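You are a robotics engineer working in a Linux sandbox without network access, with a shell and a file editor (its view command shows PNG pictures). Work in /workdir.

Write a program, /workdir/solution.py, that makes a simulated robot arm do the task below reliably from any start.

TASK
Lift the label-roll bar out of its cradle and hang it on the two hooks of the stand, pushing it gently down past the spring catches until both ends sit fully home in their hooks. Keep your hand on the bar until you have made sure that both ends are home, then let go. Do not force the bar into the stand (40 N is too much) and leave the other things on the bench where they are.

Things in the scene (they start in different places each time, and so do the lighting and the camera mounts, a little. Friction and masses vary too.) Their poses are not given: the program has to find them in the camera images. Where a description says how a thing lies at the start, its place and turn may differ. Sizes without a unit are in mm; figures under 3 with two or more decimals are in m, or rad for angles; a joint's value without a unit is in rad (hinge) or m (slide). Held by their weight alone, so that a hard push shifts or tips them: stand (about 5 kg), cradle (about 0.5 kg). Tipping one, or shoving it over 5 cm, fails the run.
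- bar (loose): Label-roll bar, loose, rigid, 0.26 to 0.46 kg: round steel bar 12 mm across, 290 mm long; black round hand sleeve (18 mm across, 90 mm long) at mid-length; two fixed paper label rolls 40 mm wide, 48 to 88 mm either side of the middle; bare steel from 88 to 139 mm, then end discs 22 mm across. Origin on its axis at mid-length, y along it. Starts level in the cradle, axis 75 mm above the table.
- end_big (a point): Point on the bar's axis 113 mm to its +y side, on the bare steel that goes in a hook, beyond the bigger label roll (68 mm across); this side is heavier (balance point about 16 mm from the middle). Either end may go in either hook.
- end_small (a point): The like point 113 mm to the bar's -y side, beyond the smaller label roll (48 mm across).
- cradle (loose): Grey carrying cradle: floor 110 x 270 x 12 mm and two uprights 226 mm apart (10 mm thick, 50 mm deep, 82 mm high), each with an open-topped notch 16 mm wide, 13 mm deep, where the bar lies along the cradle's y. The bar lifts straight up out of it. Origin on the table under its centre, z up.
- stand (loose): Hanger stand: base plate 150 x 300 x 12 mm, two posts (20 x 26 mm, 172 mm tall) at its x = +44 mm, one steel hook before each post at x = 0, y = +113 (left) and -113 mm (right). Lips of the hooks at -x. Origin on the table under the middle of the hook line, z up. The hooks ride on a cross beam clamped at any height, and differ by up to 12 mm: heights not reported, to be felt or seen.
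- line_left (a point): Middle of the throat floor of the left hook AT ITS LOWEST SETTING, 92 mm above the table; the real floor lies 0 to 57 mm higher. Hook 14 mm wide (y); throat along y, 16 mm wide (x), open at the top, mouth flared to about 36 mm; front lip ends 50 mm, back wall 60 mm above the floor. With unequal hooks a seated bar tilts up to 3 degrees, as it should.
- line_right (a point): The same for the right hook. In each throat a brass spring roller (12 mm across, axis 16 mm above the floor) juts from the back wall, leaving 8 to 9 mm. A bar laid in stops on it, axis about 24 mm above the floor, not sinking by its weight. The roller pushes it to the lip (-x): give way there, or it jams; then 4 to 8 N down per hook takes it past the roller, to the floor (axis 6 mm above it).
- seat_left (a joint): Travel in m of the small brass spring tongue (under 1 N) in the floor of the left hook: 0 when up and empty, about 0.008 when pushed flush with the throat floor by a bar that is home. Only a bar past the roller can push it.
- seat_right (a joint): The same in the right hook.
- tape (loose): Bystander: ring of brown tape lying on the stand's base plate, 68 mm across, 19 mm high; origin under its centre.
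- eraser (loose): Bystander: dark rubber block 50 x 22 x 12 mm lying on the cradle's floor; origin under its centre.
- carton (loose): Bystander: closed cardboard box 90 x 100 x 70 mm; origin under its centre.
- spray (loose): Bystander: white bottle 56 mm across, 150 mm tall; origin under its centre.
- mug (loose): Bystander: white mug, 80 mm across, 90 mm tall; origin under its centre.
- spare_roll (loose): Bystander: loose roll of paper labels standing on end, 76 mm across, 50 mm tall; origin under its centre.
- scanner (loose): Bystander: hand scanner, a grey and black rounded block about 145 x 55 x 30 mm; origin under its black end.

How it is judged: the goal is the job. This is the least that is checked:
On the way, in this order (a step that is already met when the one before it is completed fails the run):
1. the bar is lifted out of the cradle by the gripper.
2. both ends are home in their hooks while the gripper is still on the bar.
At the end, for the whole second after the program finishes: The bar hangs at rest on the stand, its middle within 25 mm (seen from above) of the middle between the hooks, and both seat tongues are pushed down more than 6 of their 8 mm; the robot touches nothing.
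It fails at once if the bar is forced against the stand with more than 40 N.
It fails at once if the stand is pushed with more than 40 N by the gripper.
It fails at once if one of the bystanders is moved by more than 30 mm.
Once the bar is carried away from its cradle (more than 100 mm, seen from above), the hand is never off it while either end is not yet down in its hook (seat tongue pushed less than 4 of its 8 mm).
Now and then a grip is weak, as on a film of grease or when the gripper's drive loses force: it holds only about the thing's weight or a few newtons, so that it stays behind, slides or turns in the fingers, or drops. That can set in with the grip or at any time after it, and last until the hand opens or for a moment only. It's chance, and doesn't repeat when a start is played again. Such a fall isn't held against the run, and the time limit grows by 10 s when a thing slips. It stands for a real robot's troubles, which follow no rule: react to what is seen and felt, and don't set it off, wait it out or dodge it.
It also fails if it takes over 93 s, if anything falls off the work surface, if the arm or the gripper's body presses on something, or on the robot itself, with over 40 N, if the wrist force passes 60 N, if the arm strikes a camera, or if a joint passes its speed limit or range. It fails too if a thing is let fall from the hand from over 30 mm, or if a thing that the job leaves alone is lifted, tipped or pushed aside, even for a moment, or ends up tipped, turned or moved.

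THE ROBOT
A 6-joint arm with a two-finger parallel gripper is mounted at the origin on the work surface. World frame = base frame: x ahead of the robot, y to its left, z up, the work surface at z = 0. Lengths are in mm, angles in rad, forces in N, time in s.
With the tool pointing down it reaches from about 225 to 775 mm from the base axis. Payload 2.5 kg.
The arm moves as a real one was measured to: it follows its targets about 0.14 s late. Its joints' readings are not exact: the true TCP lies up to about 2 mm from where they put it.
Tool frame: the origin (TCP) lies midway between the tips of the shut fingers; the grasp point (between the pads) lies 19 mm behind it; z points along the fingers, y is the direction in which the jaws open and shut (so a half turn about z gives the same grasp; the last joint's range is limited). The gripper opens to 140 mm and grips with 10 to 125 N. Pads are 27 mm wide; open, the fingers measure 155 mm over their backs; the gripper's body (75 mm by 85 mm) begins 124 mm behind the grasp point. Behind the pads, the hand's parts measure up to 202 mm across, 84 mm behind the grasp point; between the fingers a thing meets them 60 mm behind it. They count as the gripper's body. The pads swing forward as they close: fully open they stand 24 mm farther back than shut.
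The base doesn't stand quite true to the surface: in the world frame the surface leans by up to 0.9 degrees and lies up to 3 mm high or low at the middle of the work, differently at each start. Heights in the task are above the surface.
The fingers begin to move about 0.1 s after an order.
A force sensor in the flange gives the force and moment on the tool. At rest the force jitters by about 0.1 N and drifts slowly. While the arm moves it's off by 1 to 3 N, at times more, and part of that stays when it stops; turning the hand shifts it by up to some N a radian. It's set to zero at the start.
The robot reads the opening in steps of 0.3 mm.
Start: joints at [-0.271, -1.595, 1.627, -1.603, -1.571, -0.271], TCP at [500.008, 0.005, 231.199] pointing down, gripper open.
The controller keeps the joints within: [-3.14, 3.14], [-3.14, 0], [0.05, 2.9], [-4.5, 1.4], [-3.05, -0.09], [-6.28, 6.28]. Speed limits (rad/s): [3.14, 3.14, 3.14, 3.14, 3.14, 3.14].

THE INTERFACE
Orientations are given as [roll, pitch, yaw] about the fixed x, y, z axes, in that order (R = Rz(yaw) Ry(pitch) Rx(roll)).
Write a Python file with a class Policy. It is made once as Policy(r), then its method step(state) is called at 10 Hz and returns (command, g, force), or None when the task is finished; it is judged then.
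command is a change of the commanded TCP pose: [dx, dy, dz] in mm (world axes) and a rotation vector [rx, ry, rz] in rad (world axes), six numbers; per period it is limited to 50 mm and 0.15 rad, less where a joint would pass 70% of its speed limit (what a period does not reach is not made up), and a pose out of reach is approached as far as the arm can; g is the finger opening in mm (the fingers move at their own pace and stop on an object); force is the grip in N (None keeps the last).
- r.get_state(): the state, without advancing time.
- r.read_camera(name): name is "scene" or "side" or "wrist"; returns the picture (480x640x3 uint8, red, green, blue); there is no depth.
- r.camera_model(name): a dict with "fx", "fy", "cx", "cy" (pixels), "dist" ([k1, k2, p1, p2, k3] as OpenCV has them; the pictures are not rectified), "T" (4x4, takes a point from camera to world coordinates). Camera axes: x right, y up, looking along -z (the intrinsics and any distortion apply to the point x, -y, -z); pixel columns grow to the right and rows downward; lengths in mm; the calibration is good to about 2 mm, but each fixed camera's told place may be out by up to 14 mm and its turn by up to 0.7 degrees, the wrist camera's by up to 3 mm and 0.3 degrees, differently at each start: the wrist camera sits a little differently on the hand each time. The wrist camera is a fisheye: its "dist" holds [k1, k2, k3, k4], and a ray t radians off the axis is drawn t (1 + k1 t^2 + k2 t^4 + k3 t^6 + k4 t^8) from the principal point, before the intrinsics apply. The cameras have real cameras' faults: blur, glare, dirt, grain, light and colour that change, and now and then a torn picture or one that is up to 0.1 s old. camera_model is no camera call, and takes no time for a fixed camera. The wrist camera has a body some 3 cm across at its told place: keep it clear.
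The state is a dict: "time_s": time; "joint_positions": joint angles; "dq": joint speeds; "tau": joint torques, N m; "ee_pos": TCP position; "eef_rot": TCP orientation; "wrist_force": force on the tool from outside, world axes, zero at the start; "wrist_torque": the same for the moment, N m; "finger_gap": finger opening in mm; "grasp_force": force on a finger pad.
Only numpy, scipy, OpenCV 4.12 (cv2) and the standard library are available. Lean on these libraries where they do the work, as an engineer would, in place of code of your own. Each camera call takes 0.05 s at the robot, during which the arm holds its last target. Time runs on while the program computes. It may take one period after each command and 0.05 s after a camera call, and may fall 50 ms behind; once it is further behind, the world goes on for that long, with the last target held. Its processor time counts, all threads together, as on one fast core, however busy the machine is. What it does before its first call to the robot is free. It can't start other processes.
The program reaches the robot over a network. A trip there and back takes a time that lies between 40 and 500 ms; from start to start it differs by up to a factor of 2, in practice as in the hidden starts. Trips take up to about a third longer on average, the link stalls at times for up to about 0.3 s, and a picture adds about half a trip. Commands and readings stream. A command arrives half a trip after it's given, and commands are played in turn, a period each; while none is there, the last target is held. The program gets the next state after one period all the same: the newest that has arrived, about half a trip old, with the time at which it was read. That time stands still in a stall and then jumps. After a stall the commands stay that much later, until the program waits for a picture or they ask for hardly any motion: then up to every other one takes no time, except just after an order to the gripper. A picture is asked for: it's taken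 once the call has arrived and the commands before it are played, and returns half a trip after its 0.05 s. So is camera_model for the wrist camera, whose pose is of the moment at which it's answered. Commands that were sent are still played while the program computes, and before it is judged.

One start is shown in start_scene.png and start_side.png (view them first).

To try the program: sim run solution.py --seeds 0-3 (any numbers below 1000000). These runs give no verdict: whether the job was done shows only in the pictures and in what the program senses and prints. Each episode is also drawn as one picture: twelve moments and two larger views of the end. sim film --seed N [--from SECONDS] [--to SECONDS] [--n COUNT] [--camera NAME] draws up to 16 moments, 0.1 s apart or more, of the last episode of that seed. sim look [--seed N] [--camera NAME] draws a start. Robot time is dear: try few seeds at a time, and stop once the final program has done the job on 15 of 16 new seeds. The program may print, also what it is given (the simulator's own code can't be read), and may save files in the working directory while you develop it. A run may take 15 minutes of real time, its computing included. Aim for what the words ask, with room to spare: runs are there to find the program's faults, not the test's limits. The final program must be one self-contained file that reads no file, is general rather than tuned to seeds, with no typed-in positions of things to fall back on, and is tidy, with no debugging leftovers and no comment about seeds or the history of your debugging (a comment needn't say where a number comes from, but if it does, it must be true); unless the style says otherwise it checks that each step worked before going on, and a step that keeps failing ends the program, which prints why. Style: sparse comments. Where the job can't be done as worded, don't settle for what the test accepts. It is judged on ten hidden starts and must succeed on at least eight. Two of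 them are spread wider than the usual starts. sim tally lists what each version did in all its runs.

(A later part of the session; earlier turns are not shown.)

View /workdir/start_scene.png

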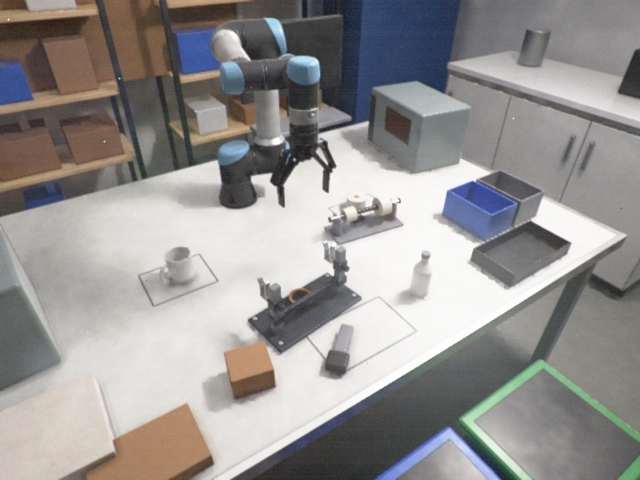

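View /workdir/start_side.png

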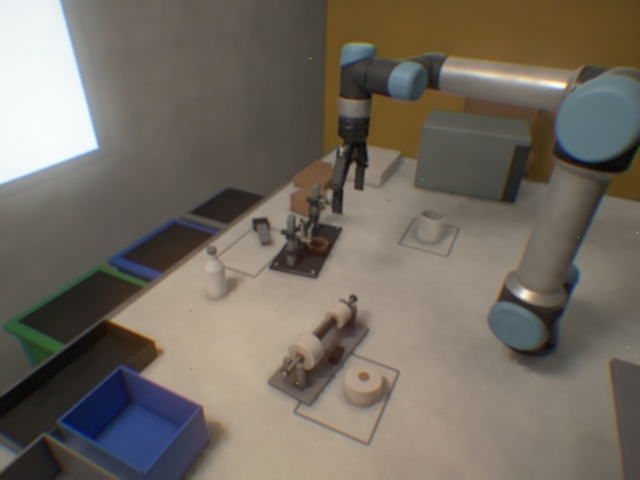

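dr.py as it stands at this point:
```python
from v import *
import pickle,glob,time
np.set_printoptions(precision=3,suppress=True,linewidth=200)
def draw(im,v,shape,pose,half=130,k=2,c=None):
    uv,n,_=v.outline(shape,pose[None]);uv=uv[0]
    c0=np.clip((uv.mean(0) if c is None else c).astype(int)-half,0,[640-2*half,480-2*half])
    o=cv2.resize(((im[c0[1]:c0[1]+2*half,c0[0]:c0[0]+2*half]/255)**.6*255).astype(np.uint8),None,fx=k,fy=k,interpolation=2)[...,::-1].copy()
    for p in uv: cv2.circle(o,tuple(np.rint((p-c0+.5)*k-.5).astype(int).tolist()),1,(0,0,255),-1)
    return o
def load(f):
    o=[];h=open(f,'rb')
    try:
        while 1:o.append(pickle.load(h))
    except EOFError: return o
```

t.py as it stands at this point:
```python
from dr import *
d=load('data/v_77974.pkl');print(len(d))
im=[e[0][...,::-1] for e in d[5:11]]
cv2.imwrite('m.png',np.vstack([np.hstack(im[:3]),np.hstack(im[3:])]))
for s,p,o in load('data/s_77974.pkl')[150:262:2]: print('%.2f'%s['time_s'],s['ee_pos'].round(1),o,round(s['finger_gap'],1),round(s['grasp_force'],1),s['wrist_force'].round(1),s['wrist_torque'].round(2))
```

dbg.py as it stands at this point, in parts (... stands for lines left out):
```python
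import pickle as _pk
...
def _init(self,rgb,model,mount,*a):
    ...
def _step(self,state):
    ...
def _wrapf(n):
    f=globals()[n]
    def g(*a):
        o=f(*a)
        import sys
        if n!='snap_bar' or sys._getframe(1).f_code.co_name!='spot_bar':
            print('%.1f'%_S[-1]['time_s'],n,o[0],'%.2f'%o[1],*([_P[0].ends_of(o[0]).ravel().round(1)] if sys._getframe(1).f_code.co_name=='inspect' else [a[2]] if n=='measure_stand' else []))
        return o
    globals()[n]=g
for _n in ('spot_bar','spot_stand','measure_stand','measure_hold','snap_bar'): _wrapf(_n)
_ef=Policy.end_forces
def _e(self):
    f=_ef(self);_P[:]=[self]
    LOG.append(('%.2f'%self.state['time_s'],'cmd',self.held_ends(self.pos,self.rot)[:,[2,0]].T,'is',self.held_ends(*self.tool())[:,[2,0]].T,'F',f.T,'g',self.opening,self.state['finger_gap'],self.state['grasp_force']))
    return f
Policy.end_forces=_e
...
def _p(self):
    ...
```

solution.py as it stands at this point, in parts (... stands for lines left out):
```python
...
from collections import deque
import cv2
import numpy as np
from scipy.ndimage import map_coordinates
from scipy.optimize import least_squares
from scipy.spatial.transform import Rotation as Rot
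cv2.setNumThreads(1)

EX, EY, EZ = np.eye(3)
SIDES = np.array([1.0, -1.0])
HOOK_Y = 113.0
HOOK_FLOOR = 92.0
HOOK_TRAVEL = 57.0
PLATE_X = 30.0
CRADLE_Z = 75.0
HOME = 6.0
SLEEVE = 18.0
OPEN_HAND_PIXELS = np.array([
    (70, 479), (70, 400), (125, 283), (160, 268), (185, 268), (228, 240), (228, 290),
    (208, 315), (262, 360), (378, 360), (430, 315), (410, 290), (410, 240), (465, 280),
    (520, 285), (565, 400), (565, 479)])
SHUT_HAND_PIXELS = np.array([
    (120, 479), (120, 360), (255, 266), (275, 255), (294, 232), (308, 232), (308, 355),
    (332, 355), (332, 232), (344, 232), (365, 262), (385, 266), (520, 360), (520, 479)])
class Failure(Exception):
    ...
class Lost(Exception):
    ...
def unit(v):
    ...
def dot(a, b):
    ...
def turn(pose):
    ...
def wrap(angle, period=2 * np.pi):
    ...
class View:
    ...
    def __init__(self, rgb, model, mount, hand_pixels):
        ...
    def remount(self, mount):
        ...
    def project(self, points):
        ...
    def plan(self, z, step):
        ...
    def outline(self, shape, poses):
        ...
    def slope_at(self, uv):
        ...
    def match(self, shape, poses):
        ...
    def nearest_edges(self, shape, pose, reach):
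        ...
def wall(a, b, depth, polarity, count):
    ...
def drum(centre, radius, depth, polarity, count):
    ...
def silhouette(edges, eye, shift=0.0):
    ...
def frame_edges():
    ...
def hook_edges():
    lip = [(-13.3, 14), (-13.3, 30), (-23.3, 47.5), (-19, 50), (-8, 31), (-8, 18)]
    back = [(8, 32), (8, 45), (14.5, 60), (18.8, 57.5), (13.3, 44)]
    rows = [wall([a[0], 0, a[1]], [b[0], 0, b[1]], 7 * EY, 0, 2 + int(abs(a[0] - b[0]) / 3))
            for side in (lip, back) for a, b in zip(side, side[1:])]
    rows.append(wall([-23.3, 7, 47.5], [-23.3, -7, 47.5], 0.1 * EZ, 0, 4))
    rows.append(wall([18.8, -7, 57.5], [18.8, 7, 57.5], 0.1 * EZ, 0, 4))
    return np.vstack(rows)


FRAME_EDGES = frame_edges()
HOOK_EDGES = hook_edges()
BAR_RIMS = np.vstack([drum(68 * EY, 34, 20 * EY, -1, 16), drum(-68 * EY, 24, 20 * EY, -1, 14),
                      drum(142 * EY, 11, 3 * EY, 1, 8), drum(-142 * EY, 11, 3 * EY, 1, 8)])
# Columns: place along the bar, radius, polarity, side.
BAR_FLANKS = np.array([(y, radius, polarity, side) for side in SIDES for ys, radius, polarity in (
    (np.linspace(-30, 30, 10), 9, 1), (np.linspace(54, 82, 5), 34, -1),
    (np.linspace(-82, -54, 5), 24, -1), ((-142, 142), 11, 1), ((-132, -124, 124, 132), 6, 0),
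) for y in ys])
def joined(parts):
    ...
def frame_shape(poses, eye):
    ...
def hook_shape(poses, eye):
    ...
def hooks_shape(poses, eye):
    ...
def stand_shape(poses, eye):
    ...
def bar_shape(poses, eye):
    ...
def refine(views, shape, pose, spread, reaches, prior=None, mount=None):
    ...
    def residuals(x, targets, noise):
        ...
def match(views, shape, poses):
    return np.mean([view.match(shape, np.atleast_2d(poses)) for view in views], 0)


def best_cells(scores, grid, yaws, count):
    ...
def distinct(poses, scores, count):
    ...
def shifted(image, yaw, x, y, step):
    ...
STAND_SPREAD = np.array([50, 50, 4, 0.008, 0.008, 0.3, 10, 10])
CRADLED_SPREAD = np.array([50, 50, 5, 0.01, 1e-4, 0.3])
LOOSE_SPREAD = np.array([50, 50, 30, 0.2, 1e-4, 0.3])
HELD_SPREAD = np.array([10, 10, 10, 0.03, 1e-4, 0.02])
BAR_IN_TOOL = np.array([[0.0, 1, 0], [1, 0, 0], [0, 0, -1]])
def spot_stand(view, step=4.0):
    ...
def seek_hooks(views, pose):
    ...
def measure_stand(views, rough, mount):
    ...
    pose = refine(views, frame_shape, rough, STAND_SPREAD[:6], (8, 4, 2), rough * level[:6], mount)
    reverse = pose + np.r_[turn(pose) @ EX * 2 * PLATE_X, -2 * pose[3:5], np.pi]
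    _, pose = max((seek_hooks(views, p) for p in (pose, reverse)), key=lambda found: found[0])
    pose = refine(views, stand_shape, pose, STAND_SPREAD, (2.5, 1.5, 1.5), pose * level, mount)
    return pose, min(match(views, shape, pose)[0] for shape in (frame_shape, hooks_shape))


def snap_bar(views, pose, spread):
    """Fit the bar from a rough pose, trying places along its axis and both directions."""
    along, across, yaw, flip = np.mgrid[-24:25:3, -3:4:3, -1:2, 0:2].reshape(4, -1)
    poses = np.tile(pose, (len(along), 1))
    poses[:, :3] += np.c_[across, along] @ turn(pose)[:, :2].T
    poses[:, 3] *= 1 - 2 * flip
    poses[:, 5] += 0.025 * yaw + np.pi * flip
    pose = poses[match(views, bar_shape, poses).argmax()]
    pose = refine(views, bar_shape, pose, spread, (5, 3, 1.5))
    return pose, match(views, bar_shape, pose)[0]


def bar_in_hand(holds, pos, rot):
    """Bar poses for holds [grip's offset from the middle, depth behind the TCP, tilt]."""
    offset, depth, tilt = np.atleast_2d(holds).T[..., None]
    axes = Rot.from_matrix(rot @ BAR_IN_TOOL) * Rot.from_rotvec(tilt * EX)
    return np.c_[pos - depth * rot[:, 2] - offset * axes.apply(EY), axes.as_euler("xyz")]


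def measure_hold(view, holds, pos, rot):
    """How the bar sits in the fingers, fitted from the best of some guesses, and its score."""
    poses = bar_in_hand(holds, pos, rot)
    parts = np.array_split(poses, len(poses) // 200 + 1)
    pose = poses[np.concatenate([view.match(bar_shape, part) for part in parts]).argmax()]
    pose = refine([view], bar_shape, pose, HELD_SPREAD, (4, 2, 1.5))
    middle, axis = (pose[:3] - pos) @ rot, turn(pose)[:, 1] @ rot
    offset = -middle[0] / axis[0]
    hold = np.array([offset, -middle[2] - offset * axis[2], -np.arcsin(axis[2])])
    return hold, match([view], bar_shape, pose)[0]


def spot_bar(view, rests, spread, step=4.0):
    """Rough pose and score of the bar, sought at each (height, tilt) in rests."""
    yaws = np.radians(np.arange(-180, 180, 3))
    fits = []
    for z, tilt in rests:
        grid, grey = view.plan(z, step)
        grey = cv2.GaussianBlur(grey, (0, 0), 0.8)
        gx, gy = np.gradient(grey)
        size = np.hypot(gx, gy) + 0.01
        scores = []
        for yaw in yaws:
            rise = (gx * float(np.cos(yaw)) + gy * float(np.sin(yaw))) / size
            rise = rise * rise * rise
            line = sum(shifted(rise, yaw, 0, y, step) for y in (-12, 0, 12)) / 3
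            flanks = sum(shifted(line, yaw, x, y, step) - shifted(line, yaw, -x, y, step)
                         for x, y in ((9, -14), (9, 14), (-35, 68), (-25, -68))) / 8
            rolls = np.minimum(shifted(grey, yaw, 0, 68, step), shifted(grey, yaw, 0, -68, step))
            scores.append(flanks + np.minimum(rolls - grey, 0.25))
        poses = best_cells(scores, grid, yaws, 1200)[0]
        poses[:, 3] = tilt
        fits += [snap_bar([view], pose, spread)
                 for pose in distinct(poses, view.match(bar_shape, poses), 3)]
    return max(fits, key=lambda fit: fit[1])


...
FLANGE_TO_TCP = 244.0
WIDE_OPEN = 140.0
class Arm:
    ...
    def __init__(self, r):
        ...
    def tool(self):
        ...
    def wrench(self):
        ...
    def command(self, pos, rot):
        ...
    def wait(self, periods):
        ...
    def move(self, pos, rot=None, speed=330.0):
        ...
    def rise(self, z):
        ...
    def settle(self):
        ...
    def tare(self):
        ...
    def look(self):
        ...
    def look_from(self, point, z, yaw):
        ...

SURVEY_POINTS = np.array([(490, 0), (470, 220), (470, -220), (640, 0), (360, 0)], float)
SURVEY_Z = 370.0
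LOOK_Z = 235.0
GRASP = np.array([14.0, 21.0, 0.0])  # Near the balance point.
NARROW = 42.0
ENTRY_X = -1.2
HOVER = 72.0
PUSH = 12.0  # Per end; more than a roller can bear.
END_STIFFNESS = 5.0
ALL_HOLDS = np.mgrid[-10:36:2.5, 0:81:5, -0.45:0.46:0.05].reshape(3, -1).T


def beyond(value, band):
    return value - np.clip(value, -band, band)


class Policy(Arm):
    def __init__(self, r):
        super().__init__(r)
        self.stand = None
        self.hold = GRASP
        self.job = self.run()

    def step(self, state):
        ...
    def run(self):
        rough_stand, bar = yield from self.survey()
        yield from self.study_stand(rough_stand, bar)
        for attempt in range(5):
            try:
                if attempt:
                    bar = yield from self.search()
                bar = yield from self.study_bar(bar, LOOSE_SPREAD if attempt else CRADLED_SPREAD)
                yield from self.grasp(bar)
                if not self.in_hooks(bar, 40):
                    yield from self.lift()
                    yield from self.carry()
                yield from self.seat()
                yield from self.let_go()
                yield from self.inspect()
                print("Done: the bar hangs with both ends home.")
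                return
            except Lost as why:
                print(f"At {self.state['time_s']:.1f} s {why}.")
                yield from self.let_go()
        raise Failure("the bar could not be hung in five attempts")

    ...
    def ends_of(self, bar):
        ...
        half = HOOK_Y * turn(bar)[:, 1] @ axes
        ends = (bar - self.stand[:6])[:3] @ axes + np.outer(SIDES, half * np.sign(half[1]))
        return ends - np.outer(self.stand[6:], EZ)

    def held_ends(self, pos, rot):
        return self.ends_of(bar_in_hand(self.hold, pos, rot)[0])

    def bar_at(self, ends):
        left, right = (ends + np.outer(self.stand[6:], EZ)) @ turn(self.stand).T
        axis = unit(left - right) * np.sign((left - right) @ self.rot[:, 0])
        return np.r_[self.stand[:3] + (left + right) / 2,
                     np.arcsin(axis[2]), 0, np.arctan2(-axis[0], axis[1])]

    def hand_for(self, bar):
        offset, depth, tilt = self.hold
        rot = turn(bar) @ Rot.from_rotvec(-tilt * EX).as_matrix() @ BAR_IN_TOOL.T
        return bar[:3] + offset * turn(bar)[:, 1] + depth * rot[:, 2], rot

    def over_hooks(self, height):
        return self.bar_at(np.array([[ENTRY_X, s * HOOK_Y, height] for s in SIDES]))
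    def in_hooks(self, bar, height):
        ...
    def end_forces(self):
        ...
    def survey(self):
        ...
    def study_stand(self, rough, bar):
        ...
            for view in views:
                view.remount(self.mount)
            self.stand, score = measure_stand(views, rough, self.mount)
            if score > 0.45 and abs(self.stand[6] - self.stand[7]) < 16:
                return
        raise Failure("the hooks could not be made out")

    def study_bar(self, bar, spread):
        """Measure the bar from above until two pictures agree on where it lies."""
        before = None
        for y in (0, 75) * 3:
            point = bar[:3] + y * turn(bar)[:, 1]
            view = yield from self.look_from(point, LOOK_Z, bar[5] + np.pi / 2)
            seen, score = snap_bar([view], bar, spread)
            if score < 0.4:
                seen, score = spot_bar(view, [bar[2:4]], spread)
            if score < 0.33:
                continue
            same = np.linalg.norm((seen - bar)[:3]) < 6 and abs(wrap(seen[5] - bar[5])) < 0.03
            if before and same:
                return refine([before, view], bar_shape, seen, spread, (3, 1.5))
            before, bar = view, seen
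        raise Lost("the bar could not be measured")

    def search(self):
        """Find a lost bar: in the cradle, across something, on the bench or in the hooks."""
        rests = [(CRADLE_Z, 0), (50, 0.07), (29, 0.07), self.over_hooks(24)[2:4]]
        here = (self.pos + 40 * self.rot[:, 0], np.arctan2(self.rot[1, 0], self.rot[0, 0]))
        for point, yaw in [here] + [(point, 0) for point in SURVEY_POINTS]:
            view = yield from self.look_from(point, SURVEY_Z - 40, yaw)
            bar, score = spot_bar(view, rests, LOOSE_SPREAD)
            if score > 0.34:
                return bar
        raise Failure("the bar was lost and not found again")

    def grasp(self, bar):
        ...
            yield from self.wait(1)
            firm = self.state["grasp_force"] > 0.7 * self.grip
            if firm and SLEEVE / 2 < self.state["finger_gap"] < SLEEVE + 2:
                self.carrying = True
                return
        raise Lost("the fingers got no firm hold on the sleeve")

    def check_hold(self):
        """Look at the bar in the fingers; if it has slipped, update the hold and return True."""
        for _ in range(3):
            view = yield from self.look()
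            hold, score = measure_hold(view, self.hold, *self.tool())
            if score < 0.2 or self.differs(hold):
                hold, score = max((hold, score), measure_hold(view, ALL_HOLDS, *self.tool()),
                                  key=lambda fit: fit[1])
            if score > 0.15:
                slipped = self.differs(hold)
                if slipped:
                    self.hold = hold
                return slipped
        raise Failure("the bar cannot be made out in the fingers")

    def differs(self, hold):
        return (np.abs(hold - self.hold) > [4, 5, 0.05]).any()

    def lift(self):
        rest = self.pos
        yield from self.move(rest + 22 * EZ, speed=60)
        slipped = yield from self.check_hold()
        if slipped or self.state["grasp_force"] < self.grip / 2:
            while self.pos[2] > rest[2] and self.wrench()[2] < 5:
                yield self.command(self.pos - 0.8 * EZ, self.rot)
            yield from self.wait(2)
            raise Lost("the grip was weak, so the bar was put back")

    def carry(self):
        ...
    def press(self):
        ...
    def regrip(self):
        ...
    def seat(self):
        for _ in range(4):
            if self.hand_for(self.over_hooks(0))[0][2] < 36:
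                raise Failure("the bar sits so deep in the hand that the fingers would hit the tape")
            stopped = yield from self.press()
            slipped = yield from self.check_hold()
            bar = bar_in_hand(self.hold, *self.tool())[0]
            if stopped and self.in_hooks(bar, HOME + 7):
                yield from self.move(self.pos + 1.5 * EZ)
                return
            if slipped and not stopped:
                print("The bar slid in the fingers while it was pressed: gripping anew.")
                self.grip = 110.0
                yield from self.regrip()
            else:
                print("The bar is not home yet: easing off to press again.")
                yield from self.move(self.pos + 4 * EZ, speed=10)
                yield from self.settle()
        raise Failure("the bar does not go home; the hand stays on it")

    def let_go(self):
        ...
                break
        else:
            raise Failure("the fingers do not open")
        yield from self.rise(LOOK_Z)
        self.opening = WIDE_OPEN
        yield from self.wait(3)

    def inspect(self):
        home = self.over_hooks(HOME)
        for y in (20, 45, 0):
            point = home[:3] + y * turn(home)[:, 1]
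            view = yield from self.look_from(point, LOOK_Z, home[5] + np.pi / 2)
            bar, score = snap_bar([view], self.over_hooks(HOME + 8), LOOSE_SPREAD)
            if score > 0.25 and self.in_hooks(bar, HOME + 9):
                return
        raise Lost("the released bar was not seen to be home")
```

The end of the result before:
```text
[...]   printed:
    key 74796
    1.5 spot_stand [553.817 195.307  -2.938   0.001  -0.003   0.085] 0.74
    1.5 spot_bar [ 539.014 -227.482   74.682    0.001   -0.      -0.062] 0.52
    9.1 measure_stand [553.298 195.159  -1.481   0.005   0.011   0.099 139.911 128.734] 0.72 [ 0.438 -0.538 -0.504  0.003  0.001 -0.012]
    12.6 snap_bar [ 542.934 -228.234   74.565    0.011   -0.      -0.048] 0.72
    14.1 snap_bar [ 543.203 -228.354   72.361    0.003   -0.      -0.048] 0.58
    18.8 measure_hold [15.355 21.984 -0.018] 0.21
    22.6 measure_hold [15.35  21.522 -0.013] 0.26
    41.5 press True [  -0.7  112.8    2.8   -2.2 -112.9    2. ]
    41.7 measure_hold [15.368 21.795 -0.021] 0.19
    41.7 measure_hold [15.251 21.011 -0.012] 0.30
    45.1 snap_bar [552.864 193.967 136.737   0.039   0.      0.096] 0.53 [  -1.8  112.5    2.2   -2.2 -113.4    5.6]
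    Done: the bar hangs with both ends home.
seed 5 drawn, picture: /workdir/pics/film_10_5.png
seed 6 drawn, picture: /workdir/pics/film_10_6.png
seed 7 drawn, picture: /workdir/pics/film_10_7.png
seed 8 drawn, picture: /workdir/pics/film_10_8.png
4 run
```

```bash
cd /workdir; cat > t.py <<'E'
from dr import *
rows=[]
CR=Rot.from_euler('xyz',[166.977,.026,90.036],degrees=True).as_matrix();CP=np.array([74.95,3.046,-223.73])
for k in (71430,66926,74796):
    d=load(f'data/v_{k}.pkl');r=[]
    for im,m,mount,a in d:
        v=View(im,m,mount,*a)
        if len(a[0])==len(SHUT_HAND_PIXELS):
            rot=m['T'][:,:3]@CR.T;pos=m['T'][:,3]-rot@CP
            p=refine([v],bar_shape,bar_in_hand([14,21,0],pos,rot)[0],HELD_SPREAD,(4,2,1.5))
            r.append(draw(im,v,bar_shape,p,160,2,np.array([320,210]))[:,170:470])
    p=spot_bar(v,[(138,0)],LOOSE_SPREAD);print(p)
    r.append(draw(im,v,bar_shape,p[0],160,2)[:,170:470])
    im,m,mount,a=d[5];v=View(im,m,mount,*a);p=spot_bar(v,[(75,0)],LOOSE_SPREAD);print(p)
    r.append(draw(im,v,bar_shape,p[0],160,2)[:,170:470])
    rows.append(np.hstack(r))
cv2.imwrite('m.png',np.vstack(rows))
E
OPENBLAS_NUM_THREADS=1 python3 t.py; awk 'NR%5==0' data/l_74796.txt
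```

View /workdir/m.png

```text
(array([ 584.915, -212.129,  131.632,    0.013,    0.   ,   -0.207]), np.float64(0.44271226934477026))
(array([652.917, 145.431,  73.971,   0.019,   0.   ,   6.103]), np.float64(0.73737662797166))
(array([ 408.602, -216.595,  140.454,    0.024,   -0.   ,    2.779]), np.float64(0.24191245268579126))
(array([621.341, 212.091,  77.663,   0.012,  -0.   ,   0.131]), np.float64(0.605203925742042))
(array([552.876, 194.034, 136.669,   0.058,  -0.   ,   0.096]), np.float64(0.5450948382265975))
(array([ 543.195, -228.43 ,   72.216,   -0.003,   -0.   ,    6.236]), np.float64(0.5797121875011692))
24.66 cmd  66.6  66.6  -1.2  -1.2 is  70.2  70.2  -1.4  -1.4 F   0.1   0.2  -0.1  -0.1   0.1  -0.2 g   0.0  14.1  78.7
25.17 cmd  60.3  60.3  -1.2  -1.2 is  63.7  63.7  -1.4  -1.4 F   0.1   0.1   0.0   0.0  -0.1   0.1 g   0.0  14.1  78.7
25.66 cmd  54.0  54.0  -1.2  -1.2 is  57.5  57.5  -1.4  -1.4 F   0.1   0.2  -0.2  -0.2   0.2  -0.5 g   0.0  14.1  78.7
26.06 cmd  47.6  47.7  -1.2  -1.2 is  52.4  52.4  -1.4  -1.4 F   0.0  -0.1  -0.1  -0.1   0.3   0.2 g   0.0  14.1  78.7
26.66 cmd  42.6  42.6  -1.2  -1.2 is  45.8  45.8  -1.4  -1.4 F   0.1  -0.0   0.1   0.1  -0.3   0.1 g   0.0  14.1  78.7
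27.16 cmd  36.9  36.9  -1.2  -1.2 is  39.5  39.6  -1.4  -1.4 F   0.0   0.1   0.1   0.1  -0.1   0.1 g   0.0  14.1  78.7
27.67 cmd  32.8  32.9  -1.2  -1.2 is  34.8  34.9  -1.4  -1.4 F  -0.1   0.0   0.1   0.1  -0.1   0.3 g   0.0  14.1  78.7
28.18 cmd  29.9  30.1  -1.2  -1.2 is  31.2  31.3  -1.4  -1.4 F   0.2  -0.1   0.0   0.0   0.2   0.2 g   0.0  14.1  78.7
28.68 cmd  27.9  28.0  -1.2  -1.2 is  28.7  28.9  -1.3  -1.4 F   0.4  -0.2   0.1   0.1  -0.0   0.3 g   0.0  14.1  78.7
29.16 cmd  26.5  26.6  -1.2  -1.2 is  27.0  27.2  -1.3  -1.4 F   0.4  -0.2  -0.1  -0.1   0.3  -0.1 g   0.0  14.1  78.7
29.64 cmd  25.2  25.2  -1.2  -1.2 is  25.7  25.9  -1.3  -1.3 F   0.4  -0.1  -0.2  -0.2   0.3  -0.4 g   0.0  14.1  78.7
30.17 cmd  23.9  23.9  -1.2  -1.2 is  24.4  24.4  -1.3  -1.3 F   0.5  -0.2  -0.2  -0.2   0.5  -0.1 g   0.0  14.1  78.7
30.66 cmd  22.6  22.5  -1.2  -1.2 is  23.1  23.1  -1.3  -1.4 F   0.6   0.2  -0.1  -0.1   0.2  -0.2 g   0.0  14.1  78.7
31.18 cmd  21.3  21.2  -1.1  -1.2 is  21.7  21.7  -1.4  -1.4 F   0.2  -0.7   0.0   0.0   0.1   0.6 g   0.0  14.1  78.8
31.68 cmd  20.1  20.1  -1.2  -1.4 is  20.6  20.7  -1.6  -1.7 F  -2.2  -3.5  -0.2  -0.2   3.0   3.6 g   0.0  14.1  79.5
32.17 cmd  19.3  19.2  -1.5  -1.8 is  19.9  19.9  -1.7  -2.0 F  -2.6  -4.0  -0.1  -0.1   4.6   4.3 g   0.0  14.1  79.8
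32.67 cmd  18.4  18.4  -1.7  -2.2 is  19.2  19.2  -1.7  -2.2 F  -1.8  -2.9   0.0   0.0   4.2   5.0 g   0.0  14.1  79.8
33.15 cmd  17.6  17.6  -1.8  -2.5 is  18.5  18.5  -1.7  -2.3 F  -0.6  -2.1   0.0   0.0   4.3   4.2 g   0.0  14.1  79.7
33.66 cmd  16.7  16.6  -1.8  -2.7 is  17.6  17.6  -1.7  -2.5 F  -0.2  -1.4  -0.1  -0.1   3.9   3.7 g   0.0  14.1  79.6
34.17 cmd  15.8  15.7  -1.8  -2.8 is  16.7  16.6  -1.7  -2.6 F   0.2  -1.0  -0.3  -0.3   3.7   3.1 g   0.0  14.1  79.5
34.67 cmd  14.9  14.7  -1.8  -2.8 is  15.7  15.5  -1.6  -2.7 F   0.7  -0.6   0.0   0.0   2.7   3.1 g   0.0  14.1  79.4
35.17 cmd  13.8  13.6  -1.8  -2.8 is  14.6  14.4  -1.6  -2.7 F   1.0  -0.3  -0.1  -0.1   2.5   2.1 g   0.0  14.1  79.2
35.67 cmd  12.7  12.5  -1.7  -2.8 is  13.5  13.3  -1.6  -2.7 F   1.1   0.1  -0.2  -0.2   2.0   1.5 g   0.0  14.1  79.1
36.16 cmd  11.6  11.2  -1.6  -2.8 is  12.3  12.0  -1.6  -2.8 F   1.3   0.2  -0.3  -0.3   1.6   0.1 g   0.0  14.1  78.9
36.66 cmd  10.4  10.0  -1.5  -2.8 is  11.0  10.6  -1.5  -2.8 F   1.0   0.3  -0.2  -0.2   1.0   0.1 g   0.0  14.1  78.8
37.17 cmd   9.2   8.6  -1.4  -2.8 is   9.6   9.2  -1.5  -2.9 F   1.3   0.6  -0.2  -0.2   0.8  -0.9 g   0.0  14.1  78.7
37.67 cmd   7.9   7.0  -1.3  -2.8 is   8.3   7.6  -1.4  -2.9 F   1.3   0.6  -0.1  -0.1  -0.3  -1.8 g   0.0  14.1  78.5
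38.15 cmd   6.4   5.5  -1.2  -2.8 is   6.9   6.1  -1.3  -2.9 F   1.1   1.0  -0.1  -0.1  -1.0  -1.4 g   0.0  14.1  78.4
38.67 cmd   4.9   4.1  -1.1  -2.7 is   5.5   4.7  -1.3  -2.8 F   0.8   0.4   0.0   0.0  -0.6   0.4 g   0.0  14.1  78.6
39.17 cmd   3.7   2.9  -1.1  -2.7 is   4.2   3.4  -1.2  -2.8 F   0.2   0.1   0.1   0.1   0.4   1.1 g   0.0  14.1  78.8
39.67 cmd   2.4   1.7  -1.1  -2.7 is   3.2   2.5  -1.1  -2.7 F  -0.7  -0.8  -0.0  -0.0   2.5   3.3 g   0.0  14.1  79.3
40.16 cmd   1.7   1.0  -1.2  -2.8 is   2.9   2.3  -0.8  -2.3 F  -1.5  -1.2  -0.3  -0.3   7.1   6.7 g   0.0  14.1  80.2
40.67 cmd   1.4   0.6  -1.3  -2.9 is   2.8   2.1  -0.7  -2.2 F  -1.9  -1.7  -0.4  -0.4   9.6   8.8 g   0.0  14.1  80.7
41.17 cmd   1.2   0.3  -1.5  -3.1 is   2.8   2.0  -0.7  -2.2 F  -1.8  -1.7  -0.6  -0.6  10.9  10.0 g   0.0  14.1  80.9
```

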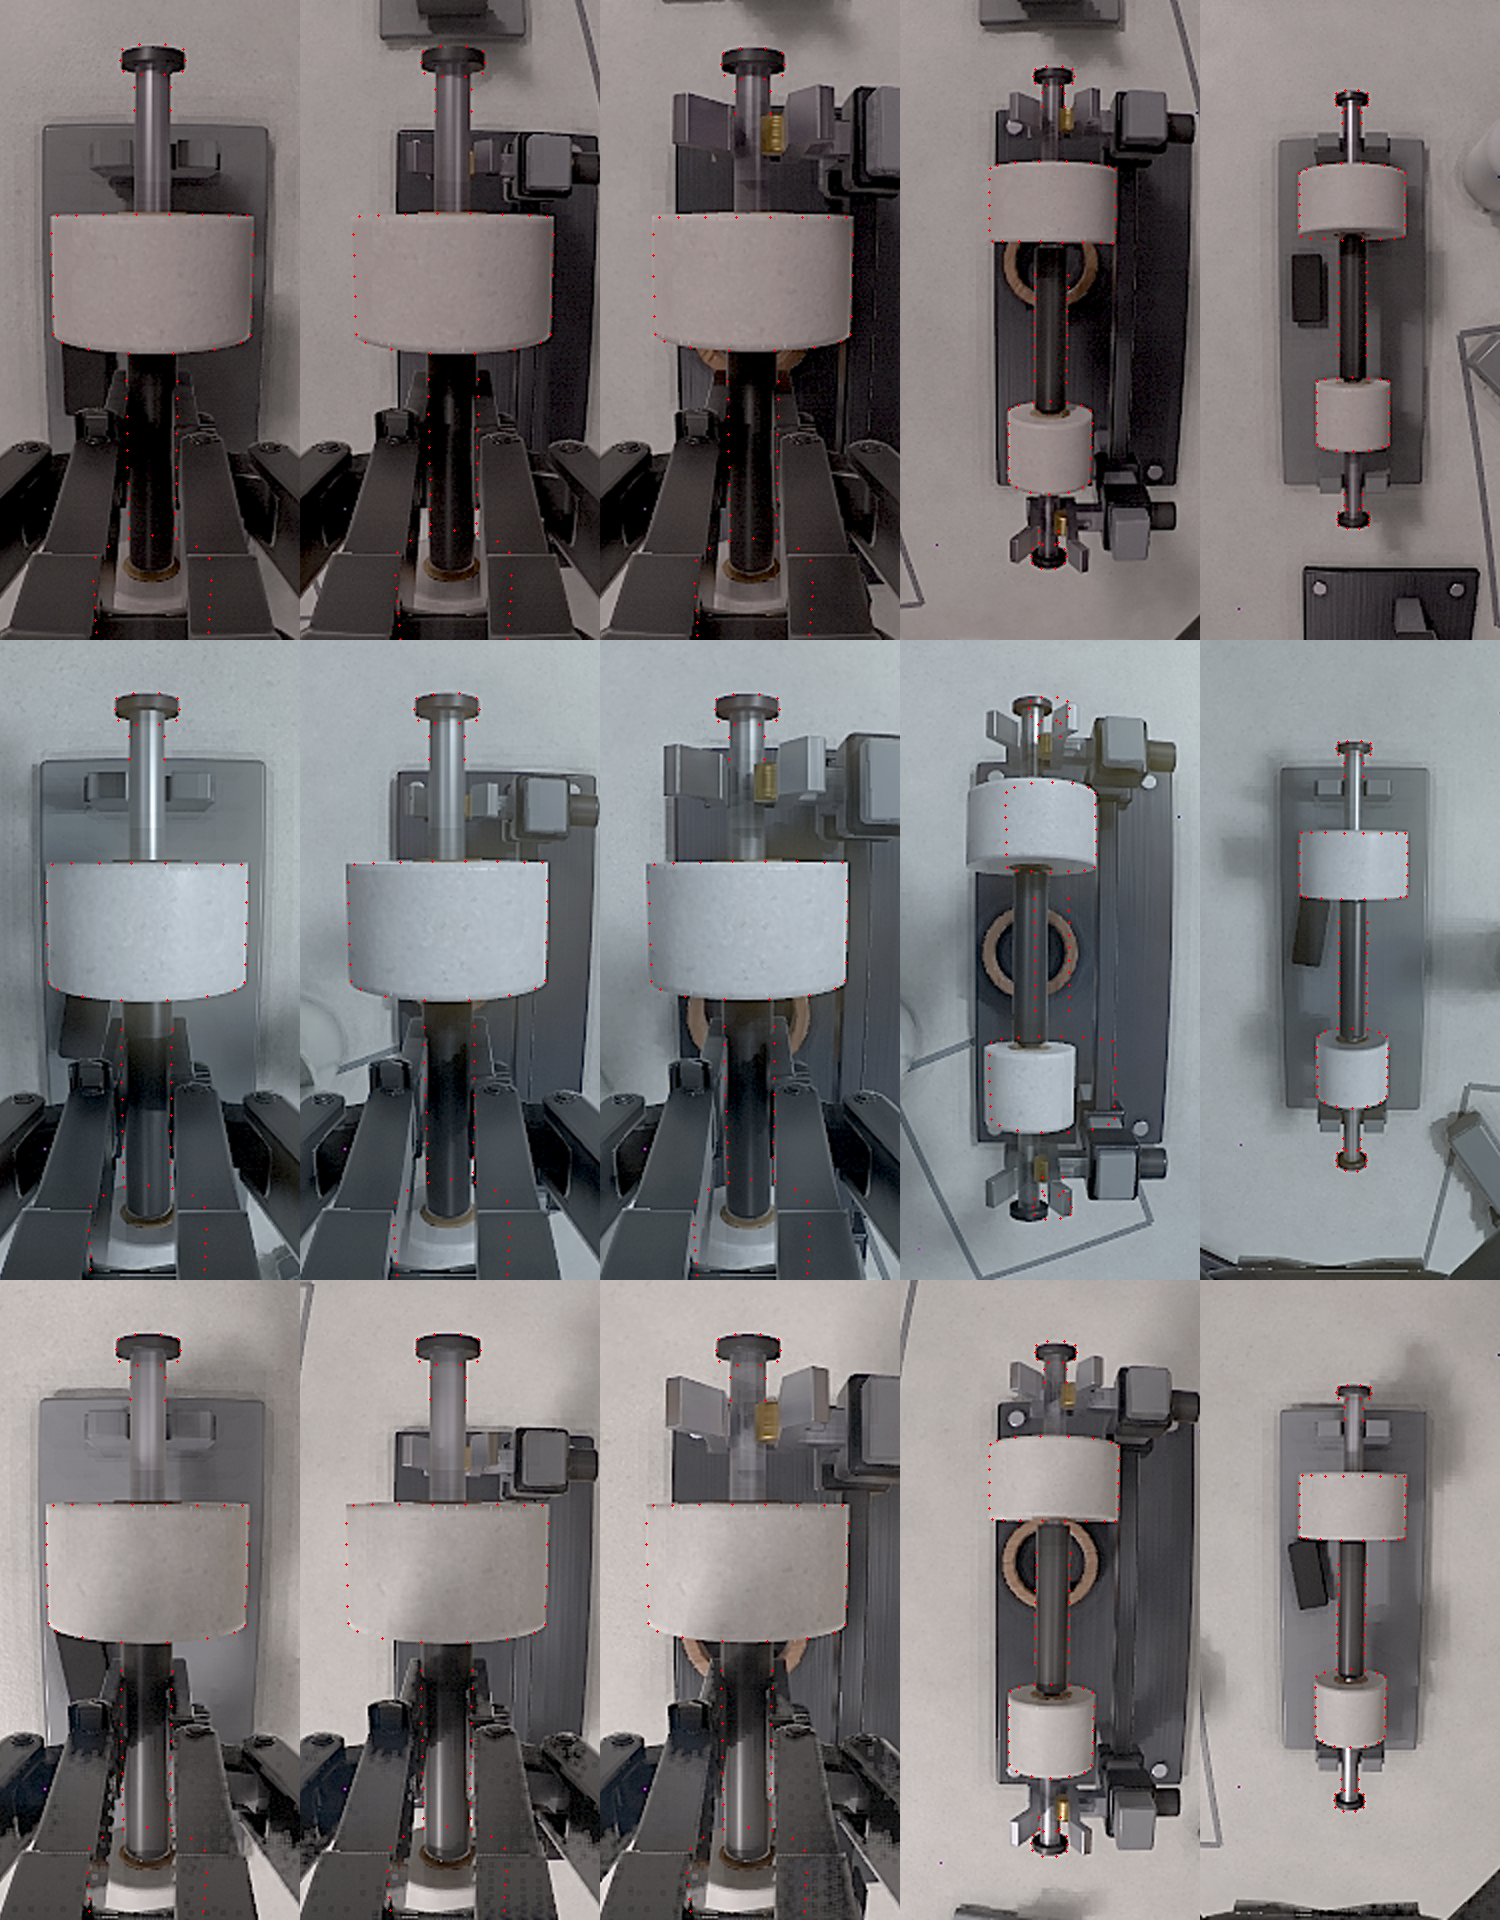

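```bash
cd /workdir; python3 - <<'E'
s=open('v.py').read()
s=s.replace("PLATE_X = 30.0","PLATE_X = 29.0")
s=s.replace("[(-13.3, 14), (-13.3, 30), (-23.3, 47.5), (-19, 50), (-8, 31), (-8, 18)]","[(-13.3, 17), (-13.3, 33), (-23.3, 50.5), (-19, 53), (-8, 34), (-8, 21)]")
s=s.replace("[(8, 32), (8, 45), (14.5, 60), (18.8, 57.5), (13.3, 44)]","[(8, 35), (8, 48), (14.5, 63), (18.8, 60.5), (13.3, 47)]")
s=s.replace("7, 47.5]","7, 50.5]").replace("7, 57.5]","7, 60.5]")
s=s.replace("drum(142 * EY, 11, 3 * EY, 1, 8), drum(-142 * EY, 11, 3 * EY, 1, 8)])","drum(142 * EY, 11, 3 * EY, 1, 12), drum(-142 * EY, 11, 3 * EY, 1, 12),\n                      drum(-47 * EY, 11.5, EY, 1, 16)[:8]])")
a=s.index('def snap_bar');b=s.index('def bar_in_hand')
s=s[:a]+'''def bar_between(big, small):
    """Bar poses from points on the axis equally far to the big and the small roll's side."""
    x, y, z = np.moveaxis(unit(big - small), -1, 0)
    angles = np.stack([np.arcsin(z), np.zeros_like(z), np.arctan2(-x, y)], -1)
    return np.concatenate([(big + small) / 2, angles], -1)


def snap_bar(view, pose, spread):
    """Pose and score of the bar from a rough pose, trying places nearby and both directions."""
    along, across, yaw, flip = np.mgrid[-21:22:3, -12:13:3, -1:2, 0:2].reshape(4, -1)
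    poses = np.tile(pose, (len(along), 1))
    poses[:, :3] += np.c_[across, along] @ turn(pose)[:, :2].T
    poses[:, 3] *= 1 - 2 * flip
    poses[:, 5] += 0.025 * yaw + np.pi * flip
    pose = poses[match([view], bar_shape, poses).argmax()]
    pose = refine([view], bar_shape, pose, spread, (5, 3, 1.5))
    return pose, match([view], bar_shape, pose)[0]


def range_bar(views, pose, spread):
    """Slide the ends along the last view's lines of sight; gives the pose and its worst score."""
    slides = np.mgrid[-24:25:2, -24:25:2].reshape(2, -1, 1)
    ends = pose[:3] + np.outer(SIDES * 130, turn(pose)[:, 1])[:, None]
    poses = bar_between(*(ends + slides * unit(ends - views[-1].eye)))
    best = poses[match(views, bar_shape, poses).argmax()]
    pose = refine(views, bar_shape, best, spread, (2, 1.5), pose)
    return pose, min(match([view], bar_shape, pose)[0] for view in views)


'''+s[b:]
s=s.replace('''    return np.mean([view.match(shape, np.atleast_2d(poses)) for view in views], 0)''','''    poses = np.atleast_2d(poses)
    return np.concatenate([np.mean([view.match(shape, part) for view in views], 0)
                           for part in np.array_split(poses, len(poses) // 200 + 1)])''')
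s=s.replace('''    parts = np.array_split(poses, len(poses) // 200 + 1)
    pose = poses[np.concatenate([view.match(bar_shape, part) for part in parts]).argmax()]
''','''    pose = poses[match([view], bar_shape, poses).argmax()]
''')
s=s.replace("snap_bar([view], pose","snap_bar(view, pose").replace("view.match(bar_shape, poses), 3)","match([view], bar_shape, poses), 3)")
s=s.replace("    return max(fits, key=lambda fit: fit[1])","    return range_bar([view], max(fits, key=lambda fit: fit[1])[0], spread)")
open('v.py','w').write(s)

s=open('c.py').read()
a=s.index('    def bar_at');b=s.index('    def hand_for')
s=s[:a]+'''    def bar_at(self, ends):
        """The bar's pose with its big roll on the side that the wrist camera is on now."""
        left, right = self.stand[:3] + (ends + np.outer(self.stand[6:], EZ)) @ turn(self.stand).T
        if (left - right) @ self.rot[:, 0] > 0:
            return bar_between(left, right)
        return bar_between(right, left)

'''+s[b:]
a=s.index('    def study_bar');b=s.index('    def search')
s=s[:a]+'''    def study_bar(self, bar, spread):
        """Look at the bar from either side until two pictures agree on where it lies."""
        before = None
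        for x, y in ((-45, 0), (45, 0), (-35, 25), (35, 25), (-55, 10), (55, 10)):
            point = bar[:3] + turn(bar) @ [x, y, 0]
            view = yield from self.look_from(point, LOOK_Z, bar[5] + np.pi / 2)
            seen, score = snap_bar(view, bar, spread)
            if score < 0.3:
                seen, score = spot_bar(view, [bar[2:4]], spread)
            if score < 0.3:
                continue
            if before and np.linalg.norm((seen - bar)[:2]) < 6:
                both, score = range_bar([before, view], seen, spread)
                if score > 0.3:
                    return both
            before, bar = view, seen
        raise Lost("the bar could not be measured")

'''+s[b:]
a=s.index('    def inspect')
s=s[:a]+'''    def inspect(self):
        bar = yield from self.study_bar(self.over_hooks(HOME), LOOSE_SPREAD)
        if not self.in_hooks(bar, HOME + 9):
            raise Lost("the released bar was not seen to be home")
'''
a=s.index('    def check_hold');b=s.index('    def lift')
s=s[:a]+'''    def check_hold(self):
        """Look at the bar in the fingers; if two pictures show a slip, adopt it and return True."""
        before = None
        for _ in range(3):
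            view = yield from self.look()
            hold, score = measure_hold(view, self.hold, *self.tool())
            if score < 0.22 or differ(hold, self.hold):
                hold, score = max((hold, score), measure_hold(view, ALL_HOLDS, *self.tool()),
                                  key=lambda fit: fit[1])
            if score < 0.15:
                continue
            if not differ(hold, self.hold):
                return False
            if before is not None and not differ(hold, before):
                self.hold = (hold + before) / 2
                return True
            before = hold
        print("The bar is hard to make out in the fingers: going by touch.")
        return False

'''+s[b:]
s=s.replace('''class Policy(Arm)''','''def differ(hold, other):
    return (np.abs(hold - other) > [4, 5, 0.06]).any()


class Policy(Arm)''')
s=s.replace("[27, 42]","[29, 43]")
open('c.py','w').write(s)
s=open('dbg.py').read()
s=s.replace("if n!='snap_bar' or sys","if sys").replace("co_name=='inspect'","co_name=='study_bar' and _P").replace("'snap_bar'): _w","'snap_bar','range_bar'): _w")
open('dbg.py','w').write(s)
E
cat > t.py <<'E'
from dr import *
from solution import ALL_HOLDS
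CR=Rot.from_euler('xyz',[166.977,.026,90.036],degrees=True).as_matrix();CP=np.array([74.95,3.046,-223.73])
for k in (71430,74439,66926,74796):
    d=load(f'data/v_{k}.pkl');V=[]
    for im,m,mount,a in d:
        v=View(im,m,mount,*a);V.append(v)
        if len(a[0])==len(SHUT_HAND_PIXELS):
            rot=m['T'][:,:3]@CR.T;pos=m['T'][:,3]-rot@CP
            t=time.time();print(*measure_hold(v,[14,21,0],pos,rot),*measure_hold(v,ALL_HOLDS,pos,rot),time.time()-t)
    t=time.time();print(*spot_bar(V[0],[(75,0)],CRADLED_SPREAD),time.time()-t)
    print(*spot_bar(v,[(138,0)],LOOSE_SPREAD))
E
cat v.py c.py > solution.py; OPENBLAS_NUM_THREADS=1 python3 t.py
```

```text
[14.854 20.675  0.009] 0.33616654036054205 [15.032 19.11   0.016] 0.3313955895987968 0.3066134452819824
[14.71  20.969  0.009] 0.20139774186043238 [15.176 16.369  0.028] 0.24708292441744822 0.278580904006958
[15.157 18.263 -0.002] 0.26347951190348035 [14.898 14.723  0.029] 0.2786564618335987 0.2806060314178467
[656.841 144.129  72.2     0.014   0.     -0.19 ] 0.44906659953521255 0.5135931968688965
[ 584.918 -212.135  131.769    0.016    0.      -0.207] 0.43645329720943904
[14.952 21.118 -0.004] 0.27295312329669424 [15.02  21.088 -0.005] 0.2657709530310378 0.27616357803344727
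[14.597 20.925  0.007] 0.30097284594888457 [14.577 20.827  0.008] 0.2991593447274882 0.267627477645874
[14.666 20.936  0.006] 0.29595983471433224 [14.661 20.993  0.006] 0.29577162867717727 0.28227806091308594
[ 547.875 -336.674   72.343    0.007    0.      -0.073] 0.5282843526304014 0.39098334312438965
[464.569 297.402 147.687  -0.032  -0.     -0.204] 0.5386479908916999
[15.172 21.834 -0.023] 0.18226366685902348 [15.167 21.867 -0.024] 0.1806961782809599 0.2654414176940918
[14.897 19.456 -0.003] 0.2046475624543139 [14.92  19.408 -0.004] 0.20523792328368923 0.2700986862182617
[14.922 18.204  0.001] 0.2299906630651814 [14.903 18.354 -0.   ] 0.2303597846939063 0.2642631530761719
[621.158 213.757  77.336   0.012  -0.      0.123] 0.4816802590071158 0.4918515682220459
[ 397.2   -214.163  143.729    0.002   -0.      -0.377] 0.4300887842616852
[15.353 21.882 -0.017] 0.1985358465506979 [15.344 21.864 -0.017] 0.19853987501215406 0.27120018005371094
[15.216 21.854 -0.012] 0.2550123370327366 [15.284 20.875 -0.007] 0.2462969465772945 0.27248620986938477
[15.235 21.867 -0.018] 0.1878689549855554 [15.322 21.74  -0.019] 0.1860669750219478 0.27027130126953125
[ 539.624 -231.116   67.712   -0.002   -0.      -0.062] 0.510102328851912 0.4955871105194092
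[552.869 194.041 136.749   0.061  -0.      0.096] 0.543909625810314
```

```bash
cd /workdir; python3 - <<'E'
s=open('c.py').read()
s=s.replace("[4, 5, 0.06]","[4, 7, 0.07]")
s=s.replace("def check_hold(self):","def check_hold(self, felt_slip=False):")
s=s.replace("if score < 0.22 or differ","if felt_slip or score < 0.18 or differ")
s=s.replace("if score < 0.15:","if score < 0.14:")
s=s.replace("if not differ(hold, self.hold):","if not felt_slip and not differ(hold, self.hold):")
a=s.index("            slipped = yield from self.check_hold()\n            bar =");b=s.index("                print(\"The bar slid")
s=s[:a]+'''            yield from self.check_hold(felt_slip=not stopped)
            bar = bar_in_hand(self.hold, *self.tool())[0]
            if stopped and self.in_hooks(bar, PAST_ROLLER):
                yield from self.move(self.pos + 1.5 * EZ)
                return
            if not stopped and self.in_hooks(bar, IN_THROAT):
'''+s[b:]
s=s.replace("HOME + 9","PAST_ROLLER").replace("in_hooks(bar, 40)","in_hooks(bar, IN_THROAT)").replace("HOVER = 72.0\n","HOVER = 75.0\nIN_THROAT = 38.0\nPAST_ROLLER = 16.0\n")
open('c.py','w').write(s)
E
cat > f_press.py <<'E'
_s2=Policy.step;_F=[0]
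def _s3(self,state):
    if not _F[0] and self.carrying and self.in_hooks(bar_in_hand(self.hold,*self.tool())[0],25):
        _F[0]=1;self.opening=18.3;print('inject')
    return _s2(self,state)
Policy.step=_s3
E
cat > f_drop.py <<'E'
_s2=Policy.step;_F=[0,None]
def _s3(self,state):
    o=_s2(self,state)
    if self.carrying and _F[1] is None: _F[1]=self.pos.copy()
    if _F[0] or self.carrying and np.linalg.norm(self.pos-_F[1])>(90,170,240)[int(self.key)%3]:
        _F[0]+=1
        if _F[0]<5: return o[0],26,o[2]
    return o
Policy.step=_s3
E
cat v.py c.py > solution.py; cat solution.py dbg.py f_press.py > dev.py; sim run dev.py --seeds 9;  cat solution.py dbg.py f_drop.py > dev.py; sim run dev.py --seeds 10-12
```

```text
seed 9: ran (74.24 s, 2.42 s of it while the program computed)
  peaks (forces smoothed over 0.04 s; joint_speed as a share of its limit): {'wrist_N': 19.35, 'joint_speed': 0.44}
  printed:
    key 73982
    1.6 spot_stand [ 422.479 -267.34    -0.941   -0.001   -0.003    0.122] 0.72
    1.6 spot_bar [580.052 149.842  73.342  -0.005   0.      0.158] 0.48
    10.2 measure_stand [ 423.813 -267.163    1.028    0.       0.007    0.122  129.795  121.299] 0.69 [-1.355 -1.073  0.015 -0.004  0.001 -0.005]
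    13.9 snap_bar [577.995 151.465  72.065  -0.003   0.      0.165] 0.57
    15.7 snap_bar [577.752 151.371  72.22   -0.002   0.      0.166] 0.56
    15.7 range_bar [577.892 151.413  72.366  -0.002   0.      0.166] 0.56
    20.7 measure_hold [14.998 20.66  -0.004] 0.33
    24.7 measure_hold [15.258 17.867  0.009] 0.26
    inject
    44.9 press False [  -2.6  112.9    1.7   -2.5 -112.8   -1.9]
    45.2 measure_hold [13.68  21.739  0.004] 0.12
    45.2 measure_hold [13.068 41.958 -0.015] 0.15
    46.2 measure_hold [13.673 21.566  0.005] 0.12
    46.2 measure_hold [13.083 41.738 -0.013] 0.15
    The bar slid in the fingers while it was pressed: gripping anew.
    66.7 press True [  -2.1  112.4    2.3   -2.9 -113.3   -2. ]
    67.0 measure_hold [13.745 44.059 -0.016] 0.19
    70.6 snap_bar [ 422.76  -268.013  133.086    0.034    0.       0.123] 0.52 [  -2.2  112.3    6.    -1.8 -113.6    7. ]
    72.3 snap_bar [ 422.814 -267.577  131.793    0.035   -0.       0.125] 0.37 [  -2.3  112.7    4.9   -1.5 -113.2    5.5]
    72.3 range_bar [ 422.856 -267.794  132.31     0.037   -0.       0.124] 0.37 [  -2.2  112.4    5.7   -1.6 -113.4    5.8]
    Done: the bar hangs with both ends home.
seed 9 drawn, picture: /workdir/pics/film_11_9.png
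1 run
seed 10: ran (67.13 s, 3.27 s of it while the program computed)
  peaks (forces smoothed over 0.04 s; joint_speed as a share of its limit): {'wrist_N': 18.82, 'joint_speed': 0.38}
  printed:
    key 74013
    1.6 spot_stand [632.567 190.752  -2.171   0.011   0.002  -0.003] 0.67
    1.6 spot_bar [ 426.085 -301.122   68.056    0.005    0.       0.133] 0.56
    10.3 measure_stand [631.877 186.758  -1.189   0.009   0.015   0.007 131.524 128.524] 0.65 [ 0.855 -2.231 -0.821 -0.001  0.005 -0.006]
    14.6 snap_bar [ 430.888 -304.22    73.602    0.005    0.       0.138] 0.65
    16.4 snap_bar [ 430.721 -304.128   73.591    0.004    0.       0.139] 0.62
    16.4 range_bar [ 430.8   -304.188   73.8      0.004    0.       0.139] 0.62
    21.6 measure_hold [14.051 22.125 -0.004] 0.31
    At 23.3 s the bar slipped out of the fingers.
    25.9 spot_bar [ 433.095 -304.328   72.5      0.005   -0.       0.13 ] 0.57
    29.5 snap_bar [ 432.556 -304.653   73.728    0.007    0.       0.127] 0.66
    31.3 snap_bar [ 432.353 -304.698   73.956    0.008    0.       0.129] 0.61
    31.3 range_bar [ 432.454 -304.717   74.133    0.01     0.       0.128] 0.61
    36.5 measure_hold [14.062 21.271 -0.008] 0.33
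    40.9 measure_hold [14.224 20.802 -0.004] 0.26
    59.4 press True [  -0.8  113.     6.6   -2.2 -113.     6.6]
    59.7 measure_hold [14.184 21.215 -0.01 ] 0.29
    63.3 snap_bar [632.115 185.989 136.006   0.01    0.      0.004] 0.58 [  -1.5  113.4    5.8   -2.  -112.6    8.5]
    65.1 snap_bar [631.799 185.717 133.783   0.019   0.      0.008] 0.45 [  -2.2  113.1    4.6   -1.9 -112.9    5.2]
    65.1 range_bar [632.099 185.733 135.167   0.024  -0.      0.006] 0.45 [  -1.8  113.1    6.6   -1.8 -112.8    6.1]
    Done: the bar hangs with both ends home.
seed 11: ran (89.23 s, 5.87 s of it while the program computed)
  peaks (forces smoothed over 0.04 s; joint_speed as a share of its limit): {'wrist_N': 51.7, 'joint_speed': 0.4}
  printed:
    key 74389
    1.5 spot_stand [509.343 180.122  -6.502   0.001  -0.003  -0.429] 0.73
    1.5 spot_bar [ 603.906 -203.036   70.029   -0.001   -0.      -0.154] 0.52
    9.5 measure_stand [510.888 183.031  -5.706   0.003  -0.007  -0.422 106.068 107.529] 0.65 [-1.096 -1.682 -1.854  0.003 -0.001 -0.01 ]
    12.8 snap_bar [ 608.528 -200.131   71.795    0.002   -0.      -0.146] 0.69
    14.4 snap_bar [ 607.888 -200.361   71.837    0.002   -0.      -0.147] 0.63
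    14.4 range_bar [ 608.223 -200.33    72.773    0.005   -0.      -0.146] 0.63
    19.4 measure_hold [15.009 15.716 -0.006] 0.27
    At 22.0 s the bar slipped out of the fingers.
    24.6 spot_bar [567.523 -85.541  18.097   0.067  -0.     -0.729] 0.35
    28.0 snap_bar [567.669 -83.028  25.505   0.089   0.     -0.725] 0.44
    29.6 snap_bar [567.221 -83.152  25.348   0.089  -0.     -0.727] 0.47
    29.6 range_bar [567.482 -83.064  25.696   0.087  -0.     -0.726] 0.43
    34.5 measure_hold [15.179 19.331  0.016] 0.12
    34.5 measure_hold [10.248 -0.184  0.149] 0.11
    35.4 measure_hold [15.005 18.891  0.012] 0.12
    35.4 measure_hold [9.613 1.29  0.155] 0.10
    36.3 measure_hold [14.872 19.093  0.008] 0.12
    36.3 measure_hold [10.754 -1.77   0.148] 0.13
    The bar is hard to make out in the fingers: going by touch.
    39.8 measure_hold [14.186 20.039  0.004] 0.09
    39.8 measure_hold [12.1    4.226  0.088] 0.15
    40.8 measure_hold [14.005 19.918  0.001] 0.09
    40.8 measure_hold [12.051  2.821  0.097] 0.15
    61.2 press False [   0.9  113.2    0.4   -4.  -112.7   -3.2]
    61.5 measure_hold [12.711  8.189  0.076] 0.21
    61.5 measure_hold [11.989  3.27   0.115] 0.18
    62.4 measure_hold [12.695  8.068  0.078] 0.21
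    62.4 measure_hold [12.74   8.009  0.078] 0.21
    The bar slid in the fingers while it was pressed: gripping anew.
    72.8 press False [   2.1  112.7    0.7   -3.7 -113.2   -2.4]
    73.1 measure_hold [12.708  9.436  0.085] 0.21
    73.1 measure_hold [12.274  5.113  0.121] 0.20
    74.0 measure_hold [12.8   10.533  0.077] 0.20
    74.0 measure_hold [12.496  7.333  0.102] 0.20
    The bar slid in the fingers while it was pressed: gripping anew.
    82.2 press True [   3.6  112.6    3.3   -0.9 -113.3   -2.2]
    82.5 measure_hold [12.681 10.192  0.076] 0.21
    85.8 snap_bar [510.386 184.216 106.62   -0.      0.     -0.424] 0.55 [   0.   114.2    5.9   -0.3 -111.8    5.1]
    87.4 snap_bar [510.065 183.763 106.5    -0.001   0.     -0.425] 0.41 [   0.1  113.6    5.7   -0.6 -112.4    5.1]
    87.4 range_bar [510.276 184.04  106.631  -0.002   0.     -0.424] 0.40 [   0.   114.     5.7   -0.4 -112.     5.4]
    Done: the bar hangs with both ends home.
seed 12: ran (45.93 s, 10.5 s of it while the program computed)
  peaks (forces smoothed over 0.04 s; joint_speed as a share of its limit): {'wrist_N': 8.3, 'joint_speed': 0.46}
  printed:
    key 76544
    1.5 spot_stand [ 614.417 -135.976    0.855   -0.003   -0.005    0.061] 0.75
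    1.5 spot_bar [596.761 195.388  73.771   0.011  -0.     -0.159] 0.68
    9.1 measure_stand [ 615.567 -136.869    1.871   -0.002   -0.012    0.067  110.067  115.899] 0.63 [-0.341  0.425  0.579  0.001  0.004 -0.006]
    12.2 snap_bar [594.096 193.418  75.204   0.006   0.     -0.154] 0.60
    13.7 snap_bar [593.72  193.415  74.521   0.006  -0.     -0.155] 0.59
    13.7 range_bar [593.958 193.41   75.444   0.003  -0.     -0.154] 0.59
    18.4 measure_hold [14.884 19.043 -0.003] 0.30
    At 21.1 s the bar slipped out of the fingers.
    23.6 spot_bar [ 750.087 -172.18    59.021   -0.      -0.      -3.088] 0.25
    27.8 spot_bar [ 705.623 -146.996   24.194    0.091    0.      -3.042] 0.27
    31.0 spot_bar [634.719 -64.541  36.039   0.079   0.      0.212] 0.32
    35.2 spot_bar [ 722.81  -123.451   78.682   -0.149   -0.      -0.085] 0.26
    38.9 spot_bar [ 789.174 -126.225   45.404    0.156    0.      -1.408] 0.34
    42.7 spot_bar [128.756 755.397 112.178  -0.093  -0.     -1.573] 0.18
    Stopped: the bar was lost and not found again.
seed 10 drawn, picture: /workdir/pics/film_14_10.png
seed 11 drawn, picture: /workdir/pics/film_14_11.png
seed 12 drawn, picture: /workdir/pics/film_14_12.png
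3 run
```

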